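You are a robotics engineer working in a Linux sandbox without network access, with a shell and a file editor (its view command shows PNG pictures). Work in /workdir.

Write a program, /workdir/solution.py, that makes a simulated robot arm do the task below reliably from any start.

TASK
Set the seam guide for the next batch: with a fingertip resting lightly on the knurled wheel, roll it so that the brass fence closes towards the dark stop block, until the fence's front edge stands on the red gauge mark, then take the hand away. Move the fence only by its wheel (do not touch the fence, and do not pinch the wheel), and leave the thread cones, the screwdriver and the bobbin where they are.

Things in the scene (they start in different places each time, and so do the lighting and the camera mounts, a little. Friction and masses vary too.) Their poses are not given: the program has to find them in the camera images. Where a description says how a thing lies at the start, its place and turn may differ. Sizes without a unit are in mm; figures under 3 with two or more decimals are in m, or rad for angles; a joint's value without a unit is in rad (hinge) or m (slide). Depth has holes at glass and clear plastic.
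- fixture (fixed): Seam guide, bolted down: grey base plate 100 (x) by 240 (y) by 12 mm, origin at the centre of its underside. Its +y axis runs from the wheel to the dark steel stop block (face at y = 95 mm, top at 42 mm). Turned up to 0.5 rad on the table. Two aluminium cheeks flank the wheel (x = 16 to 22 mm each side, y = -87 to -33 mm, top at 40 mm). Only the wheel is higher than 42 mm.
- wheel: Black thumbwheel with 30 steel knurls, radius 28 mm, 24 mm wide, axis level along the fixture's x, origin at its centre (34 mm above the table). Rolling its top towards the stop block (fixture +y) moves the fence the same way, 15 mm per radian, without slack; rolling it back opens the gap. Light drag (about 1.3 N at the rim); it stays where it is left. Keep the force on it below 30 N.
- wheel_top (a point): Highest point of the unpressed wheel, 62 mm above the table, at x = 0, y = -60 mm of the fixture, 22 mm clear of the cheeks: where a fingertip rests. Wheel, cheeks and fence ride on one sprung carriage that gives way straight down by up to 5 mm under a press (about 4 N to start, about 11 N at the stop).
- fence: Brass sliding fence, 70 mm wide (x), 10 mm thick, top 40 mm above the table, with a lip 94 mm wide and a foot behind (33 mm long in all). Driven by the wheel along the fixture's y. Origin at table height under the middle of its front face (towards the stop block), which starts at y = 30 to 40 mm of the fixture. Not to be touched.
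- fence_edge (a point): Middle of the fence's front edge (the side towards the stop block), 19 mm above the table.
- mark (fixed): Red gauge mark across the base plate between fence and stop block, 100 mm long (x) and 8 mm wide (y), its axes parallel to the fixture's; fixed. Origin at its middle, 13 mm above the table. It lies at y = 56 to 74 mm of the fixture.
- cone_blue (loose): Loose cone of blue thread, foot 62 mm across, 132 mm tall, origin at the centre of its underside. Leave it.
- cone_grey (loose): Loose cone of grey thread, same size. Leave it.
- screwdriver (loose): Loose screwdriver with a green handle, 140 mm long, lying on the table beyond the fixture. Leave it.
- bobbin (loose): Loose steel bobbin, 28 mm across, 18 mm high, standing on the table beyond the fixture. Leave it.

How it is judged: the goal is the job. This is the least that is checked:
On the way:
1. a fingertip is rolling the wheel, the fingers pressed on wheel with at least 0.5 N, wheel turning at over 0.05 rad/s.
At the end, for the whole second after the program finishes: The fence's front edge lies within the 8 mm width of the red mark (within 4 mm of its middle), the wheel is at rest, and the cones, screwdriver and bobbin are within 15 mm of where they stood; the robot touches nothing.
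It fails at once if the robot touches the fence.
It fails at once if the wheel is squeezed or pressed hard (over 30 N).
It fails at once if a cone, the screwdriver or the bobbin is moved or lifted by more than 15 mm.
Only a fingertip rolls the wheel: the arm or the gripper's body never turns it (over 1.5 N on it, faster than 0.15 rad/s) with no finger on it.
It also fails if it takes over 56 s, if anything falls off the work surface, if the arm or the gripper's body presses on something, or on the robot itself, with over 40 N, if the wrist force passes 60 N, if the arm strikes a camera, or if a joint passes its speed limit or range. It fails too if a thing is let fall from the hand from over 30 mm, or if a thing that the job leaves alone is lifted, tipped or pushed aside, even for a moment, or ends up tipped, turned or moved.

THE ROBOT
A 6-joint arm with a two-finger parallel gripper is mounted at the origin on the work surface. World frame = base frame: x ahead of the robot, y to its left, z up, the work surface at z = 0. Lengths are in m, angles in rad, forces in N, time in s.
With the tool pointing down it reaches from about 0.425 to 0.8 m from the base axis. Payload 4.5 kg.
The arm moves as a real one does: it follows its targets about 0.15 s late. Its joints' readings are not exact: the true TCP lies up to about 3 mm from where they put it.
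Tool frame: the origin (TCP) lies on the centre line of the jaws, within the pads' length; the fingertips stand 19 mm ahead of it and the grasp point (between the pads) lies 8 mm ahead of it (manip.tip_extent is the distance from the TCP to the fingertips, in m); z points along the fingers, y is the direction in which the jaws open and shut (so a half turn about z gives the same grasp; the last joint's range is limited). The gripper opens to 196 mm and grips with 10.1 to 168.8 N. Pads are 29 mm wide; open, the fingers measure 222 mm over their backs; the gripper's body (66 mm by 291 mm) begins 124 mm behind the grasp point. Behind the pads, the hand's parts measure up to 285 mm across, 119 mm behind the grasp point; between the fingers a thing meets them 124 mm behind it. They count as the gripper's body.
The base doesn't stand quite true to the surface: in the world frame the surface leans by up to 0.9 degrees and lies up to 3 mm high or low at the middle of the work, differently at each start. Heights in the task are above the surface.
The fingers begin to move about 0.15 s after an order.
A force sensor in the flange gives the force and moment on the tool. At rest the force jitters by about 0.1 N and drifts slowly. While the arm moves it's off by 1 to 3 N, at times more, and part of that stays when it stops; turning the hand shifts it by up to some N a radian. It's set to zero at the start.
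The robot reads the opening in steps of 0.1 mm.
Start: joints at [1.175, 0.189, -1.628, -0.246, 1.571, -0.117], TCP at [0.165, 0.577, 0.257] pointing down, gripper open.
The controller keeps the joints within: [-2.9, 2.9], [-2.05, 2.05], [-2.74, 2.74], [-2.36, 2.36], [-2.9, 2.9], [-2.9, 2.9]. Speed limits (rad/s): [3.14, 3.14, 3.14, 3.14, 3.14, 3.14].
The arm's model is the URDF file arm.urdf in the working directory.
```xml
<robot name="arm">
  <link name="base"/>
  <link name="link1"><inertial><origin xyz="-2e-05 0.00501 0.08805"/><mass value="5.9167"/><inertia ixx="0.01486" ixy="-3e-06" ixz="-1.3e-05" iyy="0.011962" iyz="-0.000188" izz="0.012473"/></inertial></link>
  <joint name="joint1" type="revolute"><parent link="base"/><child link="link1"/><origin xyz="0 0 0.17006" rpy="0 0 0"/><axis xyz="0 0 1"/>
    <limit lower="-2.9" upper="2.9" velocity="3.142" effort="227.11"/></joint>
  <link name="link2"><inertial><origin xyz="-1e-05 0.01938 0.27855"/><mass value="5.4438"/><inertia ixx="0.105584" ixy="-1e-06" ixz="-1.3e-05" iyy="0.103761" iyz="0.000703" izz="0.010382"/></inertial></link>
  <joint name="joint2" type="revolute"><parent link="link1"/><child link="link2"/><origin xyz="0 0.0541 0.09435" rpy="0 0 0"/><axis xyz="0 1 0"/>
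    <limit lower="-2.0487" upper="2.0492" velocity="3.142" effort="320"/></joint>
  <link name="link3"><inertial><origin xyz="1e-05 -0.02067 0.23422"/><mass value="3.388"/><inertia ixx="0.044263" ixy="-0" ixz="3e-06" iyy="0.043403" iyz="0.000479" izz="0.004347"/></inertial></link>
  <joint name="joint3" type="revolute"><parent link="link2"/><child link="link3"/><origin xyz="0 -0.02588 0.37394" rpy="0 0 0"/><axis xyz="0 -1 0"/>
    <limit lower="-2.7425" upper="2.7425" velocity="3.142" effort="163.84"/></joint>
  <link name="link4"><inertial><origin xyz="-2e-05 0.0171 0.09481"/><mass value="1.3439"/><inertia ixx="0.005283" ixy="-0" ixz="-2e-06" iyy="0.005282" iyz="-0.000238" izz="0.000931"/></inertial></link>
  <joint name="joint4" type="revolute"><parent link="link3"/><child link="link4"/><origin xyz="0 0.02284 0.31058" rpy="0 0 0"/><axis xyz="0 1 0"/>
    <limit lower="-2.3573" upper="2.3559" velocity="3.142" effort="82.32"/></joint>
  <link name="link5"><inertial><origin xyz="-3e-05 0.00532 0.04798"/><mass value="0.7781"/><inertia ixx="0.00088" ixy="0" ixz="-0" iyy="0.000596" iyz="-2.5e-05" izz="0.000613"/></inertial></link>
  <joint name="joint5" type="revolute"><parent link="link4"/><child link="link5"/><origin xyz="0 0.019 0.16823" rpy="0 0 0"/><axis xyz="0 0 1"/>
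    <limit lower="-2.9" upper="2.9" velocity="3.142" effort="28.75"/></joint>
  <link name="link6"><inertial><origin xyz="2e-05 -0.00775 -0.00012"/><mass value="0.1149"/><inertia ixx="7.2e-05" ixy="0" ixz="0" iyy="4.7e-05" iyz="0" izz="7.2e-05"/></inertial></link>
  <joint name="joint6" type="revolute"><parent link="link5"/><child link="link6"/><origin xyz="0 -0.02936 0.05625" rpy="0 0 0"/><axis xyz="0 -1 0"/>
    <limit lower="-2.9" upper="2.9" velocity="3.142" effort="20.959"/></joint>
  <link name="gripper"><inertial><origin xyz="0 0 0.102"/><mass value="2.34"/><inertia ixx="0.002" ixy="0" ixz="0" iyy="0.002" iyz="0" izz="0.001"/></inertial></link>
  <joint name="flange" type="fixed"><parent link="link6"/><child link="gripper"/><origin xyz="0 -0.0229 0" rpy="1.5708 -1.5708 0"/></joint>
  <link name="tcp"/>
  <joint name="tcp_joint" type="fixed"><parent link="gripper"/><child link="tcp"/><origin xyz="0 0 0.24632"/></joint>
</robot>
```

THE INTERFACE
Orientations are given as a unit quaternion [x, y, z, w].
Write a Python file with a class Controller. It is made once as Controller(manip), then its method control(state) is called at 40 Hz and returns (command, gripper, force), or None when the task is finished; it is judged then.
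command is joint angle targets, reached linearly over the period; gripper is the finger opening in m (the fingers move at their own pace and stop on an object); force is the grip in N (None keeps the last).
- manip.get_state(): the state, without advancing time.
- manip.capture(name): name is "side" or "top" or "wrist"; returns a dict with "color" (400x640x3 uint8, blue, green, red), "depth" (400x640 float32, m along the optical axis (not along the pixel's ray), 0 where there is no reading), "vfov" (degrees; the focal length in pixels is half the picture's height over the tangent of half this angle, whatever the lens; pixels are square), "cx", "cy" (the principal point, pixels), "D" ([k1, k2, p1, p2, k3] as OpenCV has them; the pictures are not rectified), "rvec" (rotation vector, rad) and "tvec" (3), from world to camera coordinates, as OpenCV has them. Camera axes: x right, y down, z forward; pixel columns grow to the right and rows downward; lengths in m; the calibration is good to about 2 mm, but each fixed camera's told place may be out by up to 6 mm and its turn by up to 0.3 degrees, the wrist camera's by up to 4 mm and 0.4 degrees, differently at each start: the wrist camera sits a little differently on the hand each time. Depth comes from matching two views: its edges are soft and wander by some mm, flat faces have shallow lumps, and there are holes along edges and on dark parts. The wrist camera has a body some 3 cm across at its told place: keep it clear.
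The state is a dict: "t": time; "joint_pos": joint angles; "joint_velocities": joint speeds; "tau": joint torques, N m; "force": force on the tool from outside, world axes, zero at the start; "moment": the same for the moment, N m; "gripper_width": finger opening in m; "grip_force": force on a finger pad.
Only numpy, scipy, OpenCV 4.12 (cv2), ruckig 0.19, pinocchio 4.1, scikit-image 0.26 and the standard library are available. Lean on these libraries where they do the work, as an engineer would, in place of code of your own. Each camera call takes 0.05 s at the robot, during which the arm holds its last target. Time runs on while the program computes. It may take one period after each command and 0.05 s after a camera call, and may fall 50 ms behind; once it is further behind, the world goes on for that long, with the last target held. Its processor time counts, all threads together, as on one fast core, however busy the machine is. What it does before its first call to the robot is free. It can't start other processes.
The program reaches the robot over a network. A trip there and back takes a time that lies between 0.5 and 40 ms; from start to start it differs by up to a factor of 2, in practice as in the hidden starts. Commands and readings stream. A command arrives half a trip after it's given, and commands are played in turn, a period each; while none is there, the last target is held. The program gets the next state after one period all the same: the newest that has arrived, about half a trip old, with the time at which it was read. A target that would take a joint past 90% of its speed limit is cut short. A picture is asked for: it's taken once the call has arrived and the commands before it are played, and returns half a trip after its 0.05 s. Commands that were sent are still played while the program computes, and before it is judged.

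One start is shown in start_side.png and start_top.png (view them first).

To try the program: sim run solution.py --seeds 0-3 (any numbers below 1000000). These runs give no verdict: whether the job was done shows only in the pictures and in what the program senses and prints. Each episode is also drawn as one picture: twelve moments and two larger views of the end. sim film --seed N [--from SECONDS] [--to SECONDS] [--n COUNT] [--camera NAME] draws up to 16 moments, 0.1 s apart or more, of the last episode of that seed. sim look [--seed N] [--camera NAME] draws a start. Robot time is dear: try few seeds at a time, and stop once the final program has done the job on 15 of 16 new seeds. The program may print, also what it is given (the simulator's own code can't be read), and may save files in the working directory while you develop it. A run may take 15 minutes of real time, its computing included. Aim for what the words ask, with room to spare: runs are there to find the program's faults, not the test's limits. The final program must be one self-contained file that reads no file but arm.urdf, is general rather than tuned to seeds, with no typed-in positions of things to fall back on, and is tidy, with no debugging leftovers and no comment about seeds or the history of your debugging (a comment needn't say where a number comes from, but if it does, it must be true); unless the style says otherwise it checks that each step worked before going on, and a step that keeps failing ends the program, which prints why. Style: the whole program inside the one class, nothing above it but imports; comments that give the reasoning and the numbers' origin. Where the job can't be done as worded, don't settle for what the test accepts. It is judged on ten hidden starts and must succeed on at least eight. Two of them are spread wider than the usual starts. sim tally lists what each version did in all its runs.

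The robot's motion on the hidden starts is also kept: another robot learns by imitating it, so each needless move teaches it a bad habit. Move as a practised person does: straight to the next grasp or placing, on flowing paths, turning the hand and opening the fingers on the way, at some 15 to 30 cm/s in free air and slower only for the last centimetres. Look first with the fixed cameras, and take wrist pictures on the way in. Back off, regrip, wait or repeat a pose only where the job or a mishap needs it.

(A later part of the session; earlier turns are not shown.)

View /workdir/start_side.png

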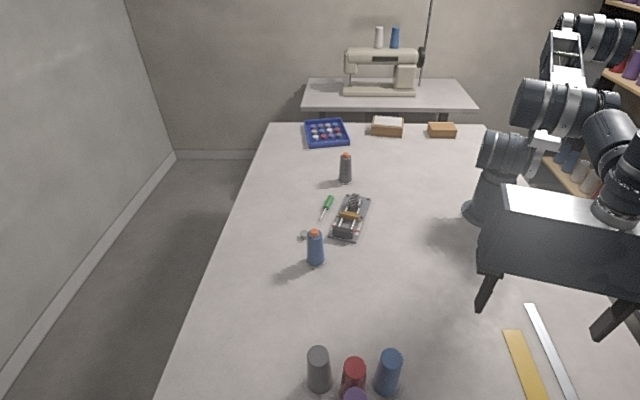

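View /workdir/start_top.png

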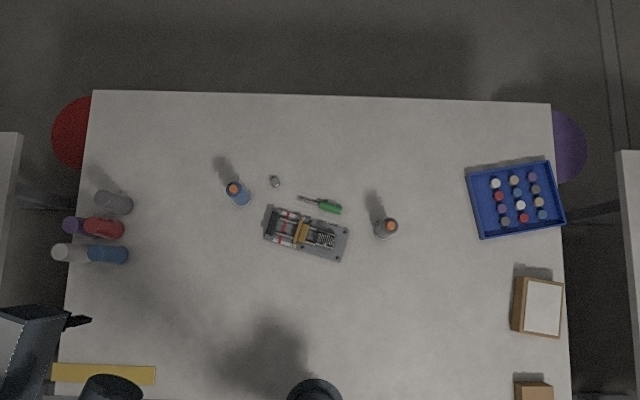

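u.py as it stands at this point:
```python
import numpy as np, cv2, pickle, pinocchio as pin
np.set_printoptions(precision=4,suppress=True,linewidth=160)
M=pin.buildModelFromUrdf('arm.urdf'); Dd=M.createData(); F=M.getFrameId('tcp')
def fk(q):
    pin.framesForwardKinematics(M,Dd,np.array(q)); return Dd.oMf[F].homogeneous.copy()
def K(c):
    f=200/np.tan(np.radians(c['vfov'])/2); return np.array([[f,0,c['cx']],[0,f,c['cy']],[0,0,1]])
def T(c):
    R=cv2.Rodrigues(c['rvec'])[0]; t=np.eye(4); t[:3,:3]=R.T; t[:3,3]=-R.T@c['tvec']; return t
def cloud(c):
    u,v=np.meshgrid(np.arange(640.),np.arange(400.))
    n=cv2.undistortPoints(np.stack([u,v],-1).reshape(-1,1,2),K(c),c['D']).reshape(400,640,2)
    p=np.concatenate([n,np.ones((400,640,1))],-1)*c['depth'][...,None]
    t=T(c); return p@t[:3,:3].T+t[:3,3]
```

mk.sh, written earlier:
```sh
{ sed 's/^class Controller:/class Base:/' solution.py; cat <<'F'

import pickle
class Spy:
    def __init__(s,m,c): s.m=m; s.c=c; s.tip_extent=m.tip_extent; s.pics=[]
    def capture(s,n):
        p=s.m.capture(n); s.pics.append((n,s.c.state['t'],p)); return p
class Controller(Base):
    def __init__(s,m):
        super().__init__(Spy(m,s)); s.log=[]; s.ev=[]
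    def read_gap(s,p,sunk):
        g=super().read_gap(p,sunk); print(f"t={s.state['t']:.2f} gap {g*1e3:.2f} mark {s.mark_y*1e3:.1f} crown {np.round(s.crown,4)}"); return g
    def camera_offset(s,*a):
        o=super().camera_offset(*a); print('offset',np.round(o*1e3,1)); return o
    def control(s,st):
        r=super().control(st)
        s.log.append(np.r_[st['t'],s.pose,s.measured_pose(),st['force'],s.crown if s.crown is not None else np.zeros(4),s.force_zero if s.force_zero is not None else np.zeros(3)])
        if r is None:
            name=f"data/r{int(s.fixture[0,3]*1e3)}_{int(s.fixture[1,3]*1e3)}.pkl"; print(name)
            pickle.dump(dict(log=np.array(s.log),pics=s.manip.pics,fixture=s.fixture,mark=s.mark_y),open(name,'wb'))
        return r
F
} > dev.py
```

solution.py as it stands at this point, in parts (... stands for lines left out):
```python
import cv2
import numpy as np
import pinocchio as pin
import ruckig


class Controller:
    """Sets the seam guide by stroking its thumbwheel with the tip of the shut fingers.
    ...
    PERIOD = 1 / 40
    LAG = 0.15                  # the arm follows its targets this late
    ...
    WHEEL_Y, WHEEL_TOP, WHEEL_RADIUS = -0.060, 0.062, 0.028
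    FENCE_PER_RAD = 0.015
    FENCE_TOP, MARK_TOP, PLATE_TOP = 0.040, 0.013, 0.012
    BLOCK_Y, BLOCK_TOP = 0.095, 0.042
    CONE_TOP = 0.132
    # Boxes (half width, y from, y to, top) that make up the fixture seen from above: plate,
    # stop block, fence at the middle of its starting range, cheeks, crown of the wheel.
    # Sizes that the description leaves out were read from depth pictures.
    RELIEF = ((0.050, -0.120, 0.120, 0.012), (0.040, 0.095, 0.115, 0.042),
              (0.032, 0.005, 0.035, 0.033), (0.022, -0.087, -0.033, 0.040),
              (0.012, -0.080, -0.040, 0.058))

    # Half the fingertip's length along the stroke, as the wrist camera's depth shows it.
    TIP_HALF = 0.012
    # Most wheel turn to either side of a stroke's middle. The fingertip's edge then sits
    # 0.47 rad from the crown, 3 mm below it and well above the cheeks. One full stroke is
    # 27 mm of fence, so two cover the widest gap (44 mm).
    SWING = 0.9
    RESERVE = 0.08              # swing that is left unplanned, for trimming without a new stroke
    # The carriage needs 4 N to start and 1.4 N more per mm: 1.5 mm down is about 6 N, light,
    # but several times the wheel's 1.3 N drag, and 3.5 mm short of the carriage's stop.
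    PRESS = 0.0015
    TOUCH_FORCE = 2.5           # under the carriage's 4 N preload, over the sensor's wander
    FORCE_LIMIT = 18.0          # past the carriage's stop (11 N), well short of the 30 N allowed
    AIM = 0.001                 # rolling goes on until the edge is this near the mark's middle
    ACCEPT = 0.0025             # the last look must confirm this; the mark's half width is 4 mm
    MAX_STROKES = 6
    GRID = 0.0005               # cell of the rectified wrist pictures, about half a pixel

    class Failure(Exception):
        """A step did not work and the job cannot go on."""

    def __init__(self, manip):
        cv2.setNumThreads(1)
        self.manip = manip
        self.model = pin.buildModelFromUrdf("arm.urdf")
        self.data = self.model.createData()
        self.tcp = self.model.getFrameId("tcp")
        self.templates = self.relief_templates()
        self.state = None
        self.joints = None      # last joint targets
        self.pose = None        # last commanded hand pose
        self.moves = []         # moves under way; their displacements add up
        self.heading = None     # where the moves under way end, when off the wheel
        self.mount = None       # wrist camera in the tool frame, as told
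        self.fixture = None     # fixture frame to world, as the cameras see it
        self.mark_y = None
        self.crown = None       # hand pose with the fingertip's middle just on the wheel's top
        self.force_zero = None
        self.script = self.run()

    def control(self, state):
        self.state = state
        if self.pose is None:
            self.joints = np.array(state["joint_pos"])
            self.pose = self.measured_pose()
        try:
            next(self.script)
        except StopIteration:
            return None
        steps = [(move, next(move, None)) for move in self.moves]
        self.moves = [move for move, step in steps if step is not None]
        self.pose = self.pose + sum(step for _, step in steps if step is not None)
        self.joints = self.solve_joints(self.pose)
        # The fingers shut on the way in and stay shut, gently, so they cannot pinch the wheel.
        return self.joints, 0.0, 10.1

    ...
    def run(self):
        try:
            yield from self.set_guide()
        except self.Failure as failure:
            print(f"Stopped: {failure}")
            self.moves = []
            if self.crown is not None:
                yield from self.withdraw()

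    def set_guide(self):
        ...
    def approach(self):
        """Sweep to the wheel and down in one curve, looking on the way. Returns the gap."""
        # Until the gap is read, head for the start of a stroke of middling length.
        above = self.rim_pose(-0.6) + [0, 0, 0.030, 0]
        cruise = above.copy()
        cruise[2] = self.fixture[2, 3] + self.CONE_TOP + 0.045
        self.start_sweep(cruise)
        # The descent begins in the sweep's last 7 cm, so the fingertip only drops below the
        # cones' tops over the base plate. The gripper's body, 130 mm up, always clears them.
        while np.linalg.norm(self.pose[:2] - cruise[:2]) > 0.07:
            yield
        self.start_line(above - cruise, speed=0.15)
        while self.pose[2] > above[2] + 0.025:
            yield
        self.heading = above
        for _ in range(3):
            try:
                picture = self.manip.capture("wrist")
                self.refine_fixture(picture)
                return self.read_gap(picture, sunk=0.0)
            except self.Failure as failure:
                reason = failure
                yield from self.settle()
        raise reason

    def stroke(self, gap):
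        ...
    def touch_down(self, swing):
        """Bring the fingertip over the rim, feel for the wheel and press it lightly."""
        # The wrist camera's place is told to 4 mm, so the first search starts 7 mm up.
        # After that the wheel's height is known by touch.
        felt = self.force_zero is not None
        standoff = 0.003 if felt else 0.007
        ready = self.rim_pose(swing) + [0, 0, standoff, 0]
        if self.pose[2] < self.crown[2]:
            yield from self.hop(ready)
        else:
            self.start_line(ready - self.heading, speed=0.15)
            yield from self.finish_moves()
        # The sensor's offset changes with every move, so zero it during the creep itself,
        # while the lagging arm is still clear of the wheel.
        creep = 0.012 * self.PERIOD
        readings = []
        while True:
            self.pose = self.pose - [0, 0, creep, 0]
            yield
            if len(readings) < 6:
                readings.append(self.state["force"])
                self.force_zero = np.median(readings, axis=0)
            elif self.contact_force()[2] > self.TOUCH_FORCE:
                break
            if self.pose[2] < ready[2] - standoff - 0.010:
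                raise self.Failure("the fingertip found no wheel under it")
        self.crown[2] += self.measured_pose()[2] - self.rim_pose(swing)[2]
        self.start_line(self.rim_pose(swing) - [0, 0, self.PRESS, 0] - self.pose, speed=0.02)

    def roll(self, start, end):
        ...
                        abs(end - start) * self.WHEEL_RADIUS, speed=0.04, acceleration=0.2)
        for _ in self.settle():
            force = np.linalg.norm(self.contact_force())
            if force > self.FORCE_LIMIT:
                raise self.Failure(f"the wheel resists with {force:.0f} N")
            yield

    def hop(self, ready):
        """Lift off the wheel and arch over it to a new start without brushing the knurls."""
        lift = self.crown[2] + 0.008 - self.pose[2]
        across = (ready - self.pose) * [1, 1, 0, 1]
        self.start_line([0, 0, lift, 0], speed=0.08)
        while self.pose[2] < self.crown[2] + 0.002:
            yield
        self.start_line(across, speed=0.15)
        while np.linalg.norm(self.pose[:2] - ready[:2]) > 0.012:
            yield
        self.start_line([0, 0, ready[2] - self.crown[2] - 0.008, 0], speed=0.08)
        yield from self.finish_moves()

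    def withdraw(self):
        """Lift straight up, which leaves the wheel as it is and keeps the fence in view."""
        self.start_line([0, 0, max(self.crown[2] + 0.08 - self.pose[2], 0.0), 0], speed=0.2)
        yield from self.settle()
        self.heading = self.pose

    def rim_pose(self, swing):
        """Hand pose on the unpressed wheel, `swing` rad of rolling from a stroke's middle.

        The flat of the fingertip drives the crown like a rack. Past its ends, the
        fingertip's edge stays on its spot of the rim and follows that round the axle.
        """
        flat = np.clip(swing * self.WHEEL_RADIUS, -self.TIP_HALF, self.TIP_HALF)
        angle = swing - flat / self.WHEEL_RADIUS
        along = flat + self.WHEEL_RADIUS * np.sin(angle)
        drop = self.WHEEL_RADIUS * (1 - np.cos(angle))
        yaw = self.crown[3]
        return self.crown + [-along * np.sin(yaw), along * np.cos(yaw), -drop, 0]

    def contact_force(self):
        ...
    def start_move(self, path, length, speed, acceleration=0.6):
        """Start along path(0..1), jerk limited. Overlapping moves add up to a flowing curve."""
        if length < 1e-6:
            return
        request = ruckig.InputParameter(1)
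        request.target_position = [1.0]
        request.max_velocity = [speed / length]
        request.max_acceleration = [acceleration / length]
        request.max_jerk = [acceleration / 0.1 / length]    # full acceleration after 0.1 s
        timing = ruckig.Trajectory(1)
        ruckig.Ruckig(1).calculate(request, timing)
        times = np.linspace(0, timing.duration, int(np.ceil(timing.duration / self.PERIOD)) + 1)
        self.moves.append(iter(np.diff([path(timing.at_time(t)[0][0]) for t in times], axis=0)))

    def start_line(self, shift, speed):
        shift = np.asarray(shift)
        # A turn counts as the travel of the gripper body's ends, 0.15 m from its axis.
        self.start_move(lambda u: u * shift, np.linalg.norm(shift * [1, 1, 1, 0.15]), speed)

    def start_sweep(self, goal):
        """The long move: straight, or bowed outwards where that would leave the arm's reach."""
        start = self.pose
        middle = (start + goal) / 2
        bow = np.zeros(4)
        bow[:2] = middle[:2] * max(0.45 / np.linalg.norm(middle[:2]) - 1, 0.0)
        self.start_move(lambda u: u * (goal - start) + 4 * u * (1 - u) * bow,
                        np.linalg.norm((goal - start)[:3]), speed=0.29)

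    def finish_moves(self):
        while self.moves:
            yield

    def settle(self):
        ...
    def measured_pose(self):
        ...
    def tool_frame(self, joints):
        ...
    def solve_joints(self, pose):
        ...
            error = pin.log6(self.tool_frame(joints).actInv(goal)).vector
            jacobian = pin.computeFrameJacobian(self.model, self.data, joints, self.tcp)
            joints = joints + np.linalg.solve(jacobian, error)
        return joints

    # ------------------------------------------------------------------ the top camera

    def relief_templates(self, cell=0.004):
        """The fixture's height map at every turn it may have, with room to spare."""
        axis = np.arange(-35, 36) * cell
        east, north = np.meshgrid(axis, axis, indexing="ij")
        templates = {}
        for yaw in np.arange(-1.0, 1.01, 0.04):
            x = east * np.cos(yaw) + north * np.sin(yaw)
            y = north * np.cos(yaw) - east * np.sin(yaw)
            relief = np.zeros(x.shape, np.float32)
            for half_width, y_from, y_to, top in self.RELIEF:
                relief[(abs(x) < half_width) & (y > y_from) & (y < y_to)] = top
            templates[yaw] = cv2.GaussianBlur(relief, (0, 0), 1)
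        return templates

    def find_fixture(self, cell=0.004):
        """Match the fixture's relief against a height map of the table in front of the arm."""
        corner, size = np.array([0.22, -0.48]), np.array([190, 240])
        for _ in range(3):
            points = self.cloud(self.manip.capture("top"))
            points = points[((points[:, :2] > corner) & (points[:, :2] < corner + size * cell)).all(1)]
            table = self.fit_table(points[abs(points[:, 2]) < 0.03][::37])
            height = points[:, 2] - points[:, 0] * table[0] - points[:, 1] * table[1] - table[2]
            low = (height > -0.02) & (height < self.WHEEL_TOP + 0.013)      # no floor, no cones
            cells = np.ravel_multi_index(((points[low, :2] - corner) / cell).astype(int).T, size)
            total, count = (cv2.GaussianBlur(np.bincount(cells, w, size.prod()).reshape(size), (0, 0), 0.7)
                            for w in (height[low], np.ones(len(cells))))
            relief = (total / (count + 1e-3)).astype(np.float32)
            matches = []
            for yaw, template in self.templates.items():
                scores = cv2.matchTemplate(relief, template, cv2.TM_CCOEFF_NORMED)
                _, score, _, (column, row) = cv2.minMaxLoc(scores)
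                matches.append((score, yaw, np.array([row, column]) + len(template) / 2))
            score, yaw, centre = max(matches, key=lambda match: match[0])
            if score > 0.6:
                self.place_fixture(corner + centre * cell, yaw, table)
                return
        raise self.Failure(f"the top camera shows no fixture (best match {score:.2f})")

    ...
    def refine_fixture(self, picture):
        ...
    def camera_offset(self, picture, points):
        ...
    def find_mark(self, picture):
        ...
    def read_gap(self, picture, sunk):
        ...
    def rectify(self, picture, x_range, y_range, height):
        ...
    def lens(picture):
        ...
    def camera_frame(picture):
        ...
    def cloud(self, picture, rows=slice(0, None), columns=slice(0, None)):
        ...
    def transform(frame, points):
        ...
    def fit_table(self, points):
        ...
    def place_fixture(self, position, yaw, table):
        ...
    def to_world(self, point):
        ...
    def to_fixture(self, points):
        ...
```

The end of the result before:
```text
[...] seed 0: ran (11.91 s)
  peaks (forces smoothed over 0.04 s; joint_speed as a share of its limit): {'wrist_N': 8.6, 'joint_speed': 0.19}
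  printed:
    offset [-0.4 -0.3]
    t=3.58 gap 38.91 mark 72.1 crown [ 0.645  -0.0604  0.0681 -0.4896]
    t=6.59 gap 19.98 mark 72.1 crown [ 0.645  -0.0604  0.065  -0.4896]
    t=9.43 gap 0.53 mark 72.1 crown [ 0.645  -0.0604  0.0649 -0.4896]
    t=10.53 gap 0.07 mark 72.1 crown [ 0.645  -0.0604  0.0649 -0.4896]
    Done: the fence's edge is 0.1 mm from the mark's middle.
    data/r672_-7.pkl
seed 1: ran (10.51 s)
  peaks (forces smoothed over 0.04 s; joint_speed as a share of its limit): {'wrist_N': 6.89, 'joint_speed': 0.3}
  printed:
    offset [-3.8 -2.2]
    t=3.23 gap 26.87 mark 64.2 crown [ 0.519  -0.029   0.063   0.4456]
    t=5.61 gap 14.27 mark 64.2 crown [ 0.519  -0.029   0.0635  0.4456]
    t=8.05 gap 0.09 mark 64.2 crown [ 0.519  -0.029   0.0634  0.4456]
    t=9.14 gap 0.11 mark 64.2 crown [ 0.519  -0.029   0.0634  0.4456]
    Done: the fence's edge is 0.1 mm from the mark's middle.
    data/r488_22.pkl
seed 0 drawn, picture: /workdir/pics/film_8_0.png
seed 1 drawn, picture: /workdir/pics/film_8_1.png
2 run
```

```bash
cd /workdir; cat > pl.py <<'E'
from u import *
import sys
def panel(t,ys,lo,hi,step,lab,W=950,H=260):
    im=np.full((H,W,3),255,'u1'); X=lambda t_:((t_-t[0])/(t[-1]-t[0])*(W-1)); Y=lambda v:(H-1)*(1-(v-lo)/(hi-lo))
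    for g in np.arange(np.ceil(lo/step)*step,hi,step): cv2.line(im,(0,int(Y(g))),(W,int(Y(g))),(215,)*3); cv2.putText(im,f'{g:g}',(0,int(Y(g))),0,.4,(0,0,0))
    for g in range(int(t[0])+1,int(t[-1])+1): cv2.line(im,(int(X(g)),0),(int(X(g)),H),(215,)*3); cv2.putText(im,str(g),(int(X(g)),H-3),0,.4,(0,0,0))
    for y,c in zip(ys,[(255,0,0),(0,0,255),(0,150,0)]): cv2.polylines(im,[np.c_[X(t),Y(np.clip(y,lo,hi))].astype('i4')],False,c)
    cv2.putText(im,lab,(50,15),0,.5,(0,0,0)); im[-1]=0; return im
cols=[]
for f in sys.argv[1:]:
    L=pickle.load(open(f,'rb'))['log']; t=L[:,0]; cr=L[-1,12:16]; d=np.array([-np.sin(cr[3]),np.cos(cr[3])]); n=np.array([d[1],-d[0]])
    sp=np.r_[0,np.linalg.norm(np.diff(L[:,5:8],axis=0),axis=1)/np.maximum(np.diff(t),1e-3)]*100
    p0=panel(t,[sp],0,35,5,'speed cm/s')
    L=L[t>2.8]; t=L[:,0]
    cols.append(np.vstack([p0,panel(t,[(L[:,1:3]-cr[:2])@d*1e3,(L[:,5:7]-cr[:2])@d*1e3,(L[:,5:7]-cr[:2])@n*1e3],-30,30,10,'along cmd/meas, side'),
     panel(t,[(L[:,3]-cr[2])*1e3,(L[:,7]-cr[2])*1e3],-6,14,2,'z'),panel(t,[L[:,11],L[:,9:11]@d,L[:,9:11]@n],-6,12,2,'Fz, Falong, Fside')]))
cv2.imwrite('v.png',np.hstack(cols))
E
python3 pl.py data/r672_-7.pkl data/r488_22.pkl
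```

View /workdir/v.png

View /workdir/pics/film_8_1.png

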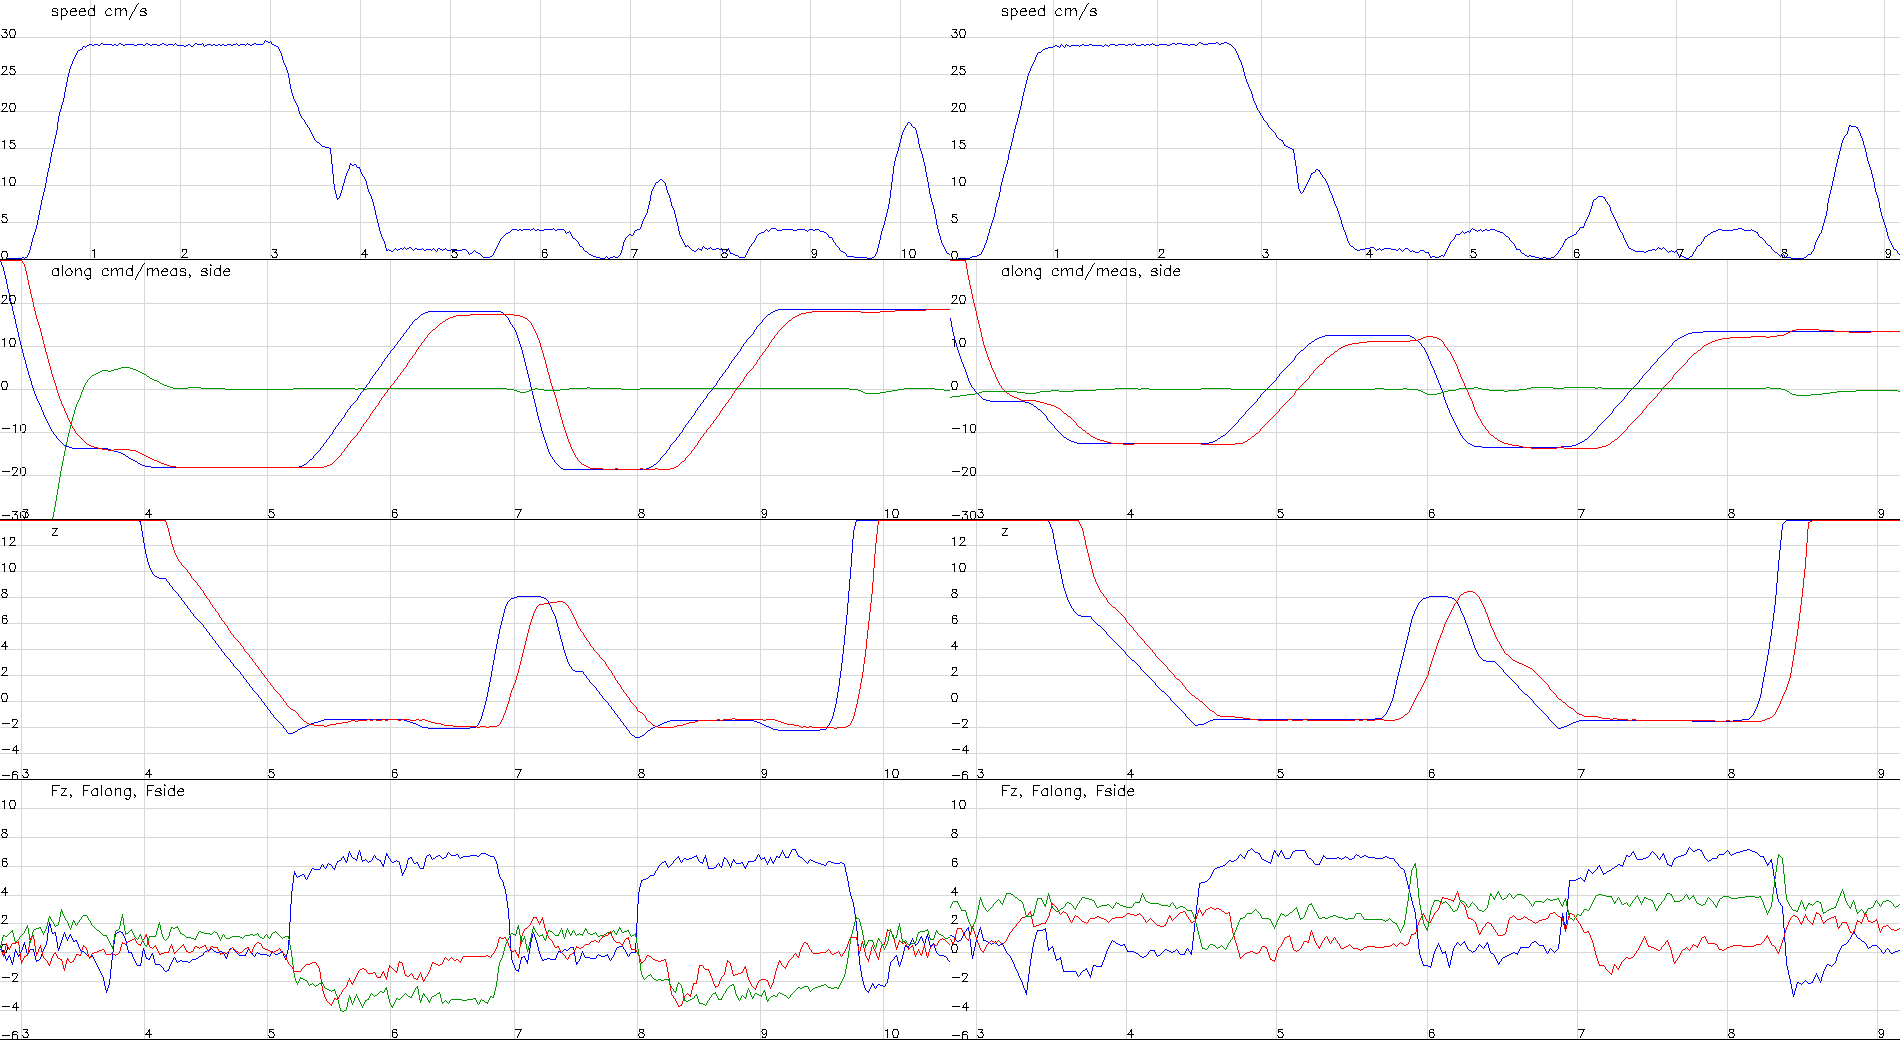

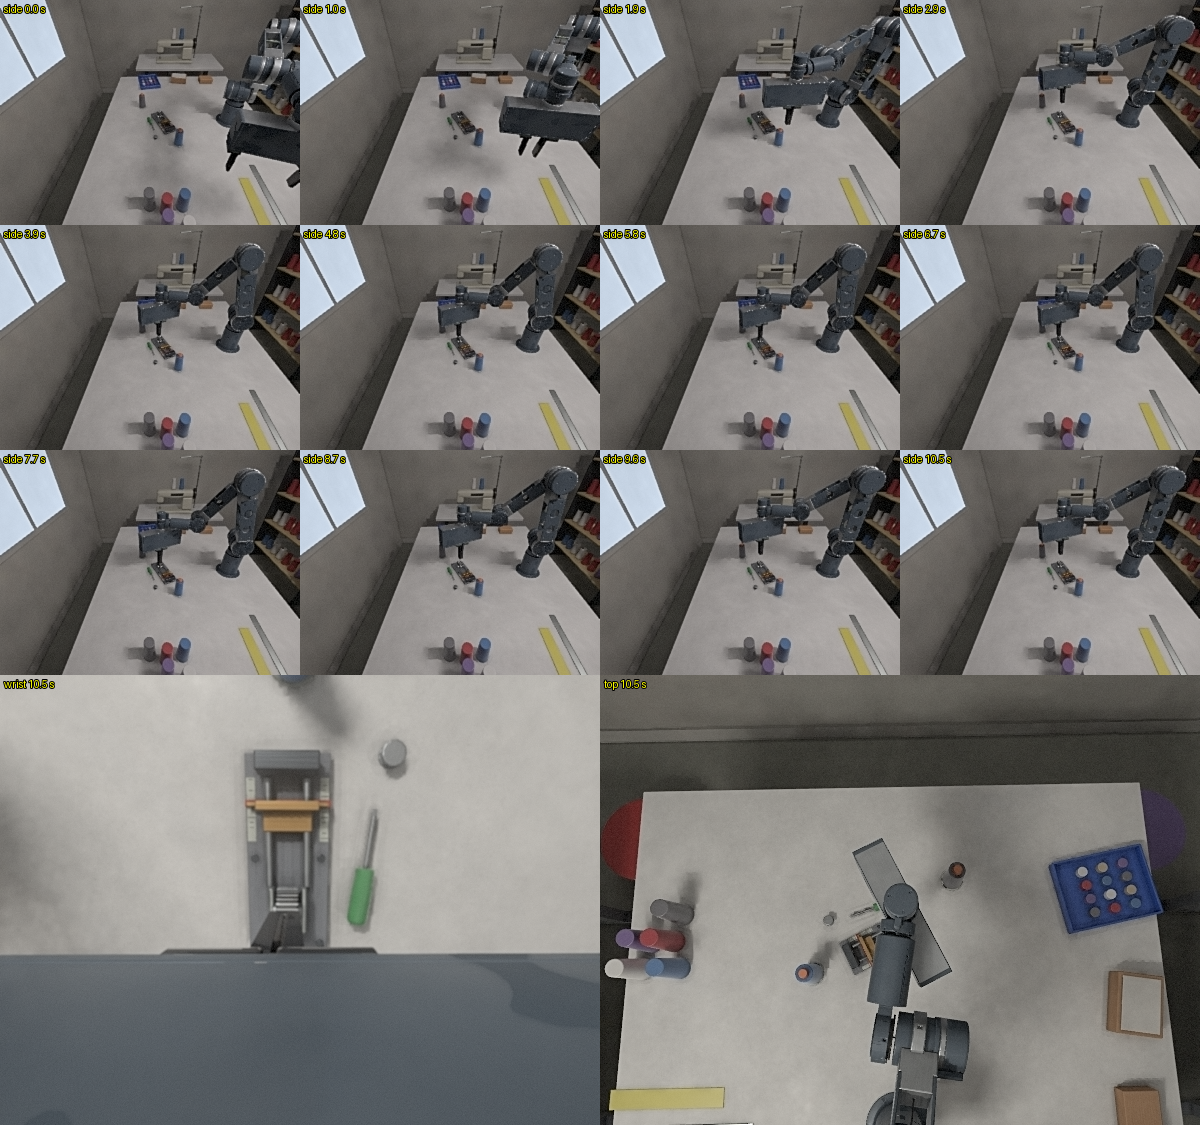

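```bash
cd /workdir; python3 - <<'E'
s=open('solution.py').read()
def rep(a,b):
    global s
    assert s.count(a)==1,a
    s=s.replace(a,b)
def between(a,b,new):
    global s
    i=s.index(a); j=s.index(b,i); s=s[:i]+new+s[j:]
rep("# Sizes that the description leaves out were read from depth pictures.","# Sizes that the description leaves out are estimates from the pictures.")
between("    # Most wheel turn","    # The carriage needs",'''    # Most wheel turn to either side of a stroke's middle. The fingertip's edge then sits
    # 0.54 rad from the crown, 4 mm below it and well above the cheeks.
    SWING = 0.97
    # Swing left unplanned, for trimming without a new stroke. A planned stroke is then up to
    # 24.6 mm of fence, so two cover the widest gap (44 mm).
    RESERVE = 0.15
''')
rep("AIM = 0.001                 #","AIM = 0.0015                #")
rep("    GRID = 0.0005 ","    CELL = 0.004                # cell of the top camera's height map, a little over a pixel\n    GRID = 0.0005 ")
rep("self.moves = []         # moves under way; their displacements add up","self.steps = []         # the hand's displacements in the coming periods")
rep("        self.heading = None     # where the moves under way end, when off the wheel\n","")
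rep("self.mark_y = None\n","self.mark_y = None      # the mark's middle, along the fixture\n")
rep("self.force_zero = None\n","self.force_zero = None  # the force reading just before the last touch\n")
between("        steps = [(move","        self.joints = self.solve",'''        if self.steps:
            self.pose = self.pose + self.steps.pop(0)
''')
rep("            self.moves = []\n","            self.steps = []\n")
rep("        self.start_line(above - cruise, speed=0.15)\n","        self.head_for(above, speed=0.15)\n")
rep("        self.heading = above\n","")
between("        felt = self.force","    def roll(",'''        standoff = 0.007 if self.force_zero is None else 0.003
        ready = self.rim_pose(swing) + [0, 0, standoff, 0]
        if self.pose[2] < self.crown[2]:
            self.hop(ready)
        else:
            self.head_for(ready, speed=0.15)
        yield from self.finish_moves()
        # The sensor's offset changes with every move, so the zero is the median over the creep
        # itself. At 12 mm/s the lagging arm overruns by under 3 mm, within the carriage's travel.
        forces, heights = [], []
        while True:
            self.steps = [np.array([0, 0, -0.012 * self.PERIOD, 0])]
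            yield
            forces.append(self.state["force"])
            heights.append(self.measured_pose()[2])
            self.force_zero = np.median(forces, axis=0)
            # Two readings in a row, so that a lone spike is not taken for the wheel.
            if min(force[2] for force in forces[-2:]) - self.force_zero[2] > self.TOUCH_FORCE:
                break
            if self.pose[2] < ready[2] - standoff - 0.010:
                raise self.Failure("the fingertip found no wheel under it")
        self.crown[2] += heights[-2] - self.rim_pose(swing)[2]
        self.head_for(self.rim_pose(swing) - [0, 0, self.PRESS, 0], speed=0.02)

''')
between("    def hop(","    def rim_pose",'''    def hop(self, ready):
        """Lift off the wheel and arch over it to a new start without brushing the knurls."""
        top = self.crown[2] + 0.008
        self.head_for([*self.pose[:2], top, self.pose[3]], speed=0.08)
        while self.pose[2] < self.crown[2] + 0.002:
            yield
        self.head_for([*ready[:2], top, ready[3]], speed=0.15)
        while np.linalg.norm(self.pose[:2] - ready[:2]) > 0.012:
            yield
        self.head_for(ready, speed=0.08)

    def withdraw(self):
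        """Lift straight up, which leaves the wheel as it is and keeps the fence in view."""
        self.head_for([*self.pose[:2], max(self.crown[2] + 0.10, self.pose[2]), self.pose[3]], speed=0.2)
        yield from self.settle()

''')
rep("            self.hop(ready)","            yield from self.hop(ready)")
between("        self.moves.append(","    def start_sweep",'''        steps = np.diff([path(timing.at_time(t)[0][0]) for t in times], axis=0)
        self.steps = [old + new for old, new in zip_longest(self.steps, steps, fillvalue=0.0)]

    def head_for(self, goal, speed):
        """Add the straight move that makes the moves under way end at `goal`."""
        shift = goal - (self.pose + sum(self.steps))
        # A turn counts as the travel of the gripper body's ends, 0.15 m from its axis.
        self.start_move(lambda u: u * shift, np.linalg.norm(shift * [1, 1, 1, 0.15]), speed)

''')
rep("while self.moves:","while self.steps:")
rep("import cv2\n","from itertools import zip_longest\n\nimport cv2\n")
rep("def relief_templates(self, cell=0.004)","def relief_templates(self)")
rep("np.arange(-35, 36) * cell","np.arange(-35, 36) * self.CELL")
rep("def find_fixture(self, cell=0.004)","def find_fixture(self)")
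rep("        corner, size = np.array([0.22, -0.48]), np.array([190, 240])\n","        # The map covers the arm's reach (to 0.8 m) and a fixture's half length beyond.\n        corner, size, cell = np.array([0.22, -0.48]), np.array([190, 240]), self.CELL\n")
open('solution.py','w').write(s)
E
cat > chk.py <<'E'
from u import *
import solution,sys,glob,os
class Mn: tip_extent=.019
ims=[]
mt=cv2.matchTemplate
for f in sys.argv[1:]:
    d=pickle.load(open(f,'rb')); m=Mn(); m.capture=lambda n:[p for k,t,p in d['pics'] if k==n][0]
    C=solution.Controller(m); sc=[]
    def spy(*a): r=mt(*a); sc.append(r); return r
    cv2.matchTemplate=spy; C.find_fixture(); S=np.max(sc,0); best=S.max(); i,j=np.unravel_index(S.argmax(),S.shape); S[max(i-8,0):i+9,max(j-8,0):j+9]=0
    co=C.fixture[:3,3].copy(); C.fixture=d['fixture']; err=C.to_fixture(co[None])[0]*1e3
    W=[p for k,t,p in d['pics'] if k=='wrist']
    _,_,(b,g,r)=C.rectify(W[1],(-.06,.06),(.02,.1),.013); red=np.percentile(r-2*g+b,98); br=np.percentile(np.minimum(r,g)-b,97)
    L=d['log']; fz=L[:,11]-L[:,18]; on=(L[:,7]<L[:,14]-.0012)&(L[:,3]<L[:,14]-.0012)
    print(f,f'score {best:.2f}/{S.max():.2f} coarse err',err.round(0),f'red {red:.0f} brass {br:.0f} Fz',np.percentile(fz[on],[0,50,100]).round(1),f'T {L[-1,0]:.1f}')
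    x,y,ch=C.rectify(W[-1],(-.06,.06),(d['mark']-.02,d['mark']+.015),.016); im=cv2.resize(cv2.merge(ch).astype('u1'),None,fx=3,fy=3,interpolation=cv2.INTER_CUBIC)
    for yy in (.016,.024): im[int(yy/.0005*3+1),::4]=(255,0,0)
    ims.append(im[::-1][:208,:720])
if len(ims)%2: ims.append(ims[0]*0)
cv2.imwrite('w.png',np.vstack([np.hstack(ims[i:i+2]) for i in range(0,len(ims),2)]))
E
sh mk.sh; mkdir -p old; mv data/r* old; sim run dev.py --seeds 2-7 | grep -v drawn; python3 chk.py $(ls -tr data/r*)
```

View /workdir/w.png

```text
seed 2: ran (11.32 s)
  peaks (forces smoothed over 0.04 s; joint_speed as a share of its limit): {'wrist_N': 8.06, 'joint_speed': 0.21}
  printed:
    offset [-1.2 -1.4]
    t=3.80 gap 30.04 mark 69.9 crown [ 0.5352 -0.1948  0.0582 -0.4208]
    t=6.19 gap 16.14 mark 69.9 crown [ 0.5352 -0.1948  0.0603 -0.4208]
    t=8.78 gap -0.21 mark 69.9 crown [ 0.5352 -0.1948  0.0599 -0.4208]
    t=9.95 gap -0.15 mark 69.9 crown [ 0.5352 -0.1948  0.0599 -0.4208]
    Done: the fence's edge is 0.1 mm from the mark's middle.
    data/r559_-140.pkl
seed 3: ran (11.52 s)
  peaks (forces smoothed over 0.04 s; joint_speed as a share of its limit): {'wrist_N': 7.34, 'joint_speed': 0.25}
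  printed:
    offset [-1.   1.4]
    t=3.83 gap 28.52 mark 64.2 crown [ 0.4658 -0.2178  0.0596  0.0736]
    t=6.47 gap 14.64 mark 64.2 crown [ 0.4658 -0.2178  0.0578  0.0736]
    t=8.97 gap 0.51 mark 64.2 crown [ 0.4658 -0.2178  0.0574  0.0736]
    t=10.14 gap 0.05 mark 64.2 crown [ 0.4658 -0.2178  0.0574  0.0736]
    Done: the fence's edge is 0.1 mm from the mark's middle.
    data/r461_-156.pkl
seed 4: ran (10.57 s, 0.05 s of it while the program computed)
  peaks (forces smoothed over 0.04 s; joint_speed as a share of its limit): {'wrist_N': 7.8, 'joint_speed': 0.2}
  printed:
    offset [-0.1  2.4]
    t=3.38 gap 28.13 mark 63.2 crown [ 0.5758 -0.0166  0.0639 -0.4227]
    t=5.66 gap 14.31 mark 63.2 crown [ 0.5758 -0.0166  0.0656 -0.4227]
    t=8.05 gap 0.43 mark 63.2 crown [ 0.5758 -0.0166  0.0659 -0.4227]
    t=9.21 gap 0.13 mark 63.2 crown [ 0.5758 -0.0166  0.0659 -0.4227]
    Done: the fence's edge is 0.1 mm from the mark's middle.
    data/r599_40.pkl
seed 5: ran (9.24 s)
  peaks (forces smoothed over 0.04 s; joint_speed as a share of its limit): {'wrist_N': 11.44, 'joint_speed': 0.21}
  printed:
    offset [1.3 4.3]
    t=3.64 gap 24.43 mark 63.5 crown [ 0.6153 -0.107   0.0597 -0.225 ]
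    t=6.68 gap 0.78 mark 63.5 crown [ 0.6153 -0.107   0.0591 -0.225 ]
    t=7.87 gap -0.03 mark 63.5 crown [ 0.6153 -0.107   0.0591 -0.225 ]
    Done: the fence's edge is 0.0 mm from the mark's middle.
    data/r630_-43.pkl
seed 6: ran (11.96 s)
  peaks (forces smoothed over 0.04 s; joint_speed as a share of its limit): {'wrist_N': 8.09, 'joint_speed': 0.22}
  printed:
    offset [-0.7  1. ]
    t=3.90 gap 32.57 mark 67.1 crown [ 0.6283 -0.1807  0.0682 -0.1305]
    t=6.83 gap 16.66 mark 67.1 crown [ 0.6283 -0.1807  0.0644 -0.1305]
    t=9.43 gap 0.96 mark 67.1 crown [ 0.6283 -0.1807  0.0644 -0.1305]
    t=10.59 gap 0.45 mark 67.1 crown [ 0.6283 -0.1807  0.0644 -0.1305]
    Done: the fence's edge is 0.4 mm from the mark's middle.
    data/r634_-120.pkl
seed 7: ran (11.23 s)
  peaks (forces smoothed over 0.04 s; joint_speed as a share of its limit): {'wrist_N': 7.93, 'joint_speed': 0.19}
  printed:
    offset [-1.9  1.2]
    t=3.23 gap 37.32 mark 71.9 crown [ 0.6403  0.0661  0.0656 -0.2774]
    t=5.94 gap 18.82 mark 71.9 crown [ 0.6403  0.0661  0.0656 -0.2774]
    t=8.68 gap 0.58 mark 71.9 crown [ 0.6403  0.0661  0.0656 -0.2774]
    t=9.85 gap 0.50 mark 71.9 crown [ 0.6403  0.0661  0.0656 -0.2774]
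    Done: the fence's edge is 0.5 mm from the mark's middle.
    data/r655_125.pkl
6 run
data/r630_-43.pkl score 0.92/0.55 coarse err [-4.  0. -1.] red 61 brass 49 Fz [ 0.4  7.9 10.2] T 7.9
data/r599_40.pkl score 0.93/0.52 coarse err [-2.  1. -4.] red 61 brass 48 Fz [5.2 5.9 7.1] T 9.2
data/r461_-156.pkl score 0.91/0.60 coarse err [ 0. -2.  2.] red 58 brass 45 Fz [-0.3  6.5  7.5] T 10.1
data/r559_-140.pkl score 0.94/0.53 coarse err [4. 9. 3.] red 50 brass 49 Fz [5.3 5.9 7.4] T 9.9
data/r634_-120.pkl score 0.92/0.52 coarse err [-5. -2.  7.] red 57 brass 41 Fz [0.2 6.6 8.2] T 10.6
data/r655_125.pkl score 0.92/0.55 coarse err [-2.  0.  3.] red 64 brass 48 Fz [5.1 6.  7. ] T 9.8
```

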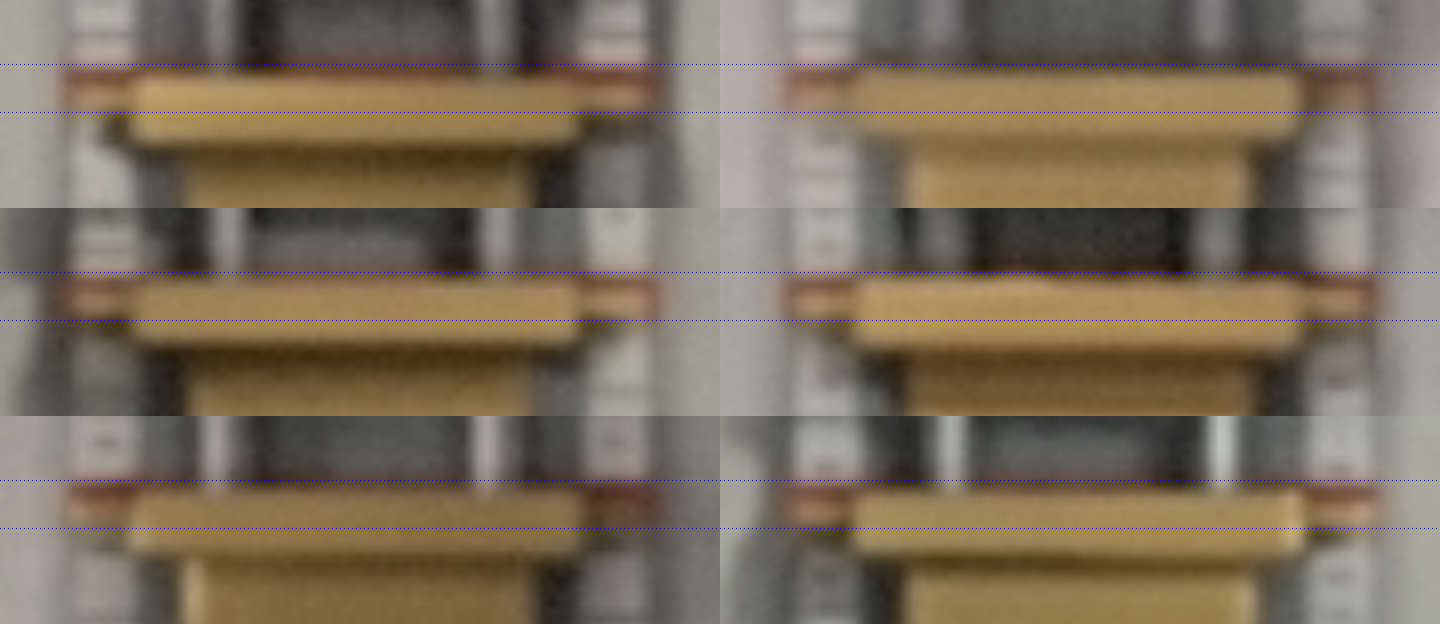

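```bash
cd /workdir; python3 pl.py data/r630_-43.pkl data/r634_-120.pkl
```

View /workdir/v.png

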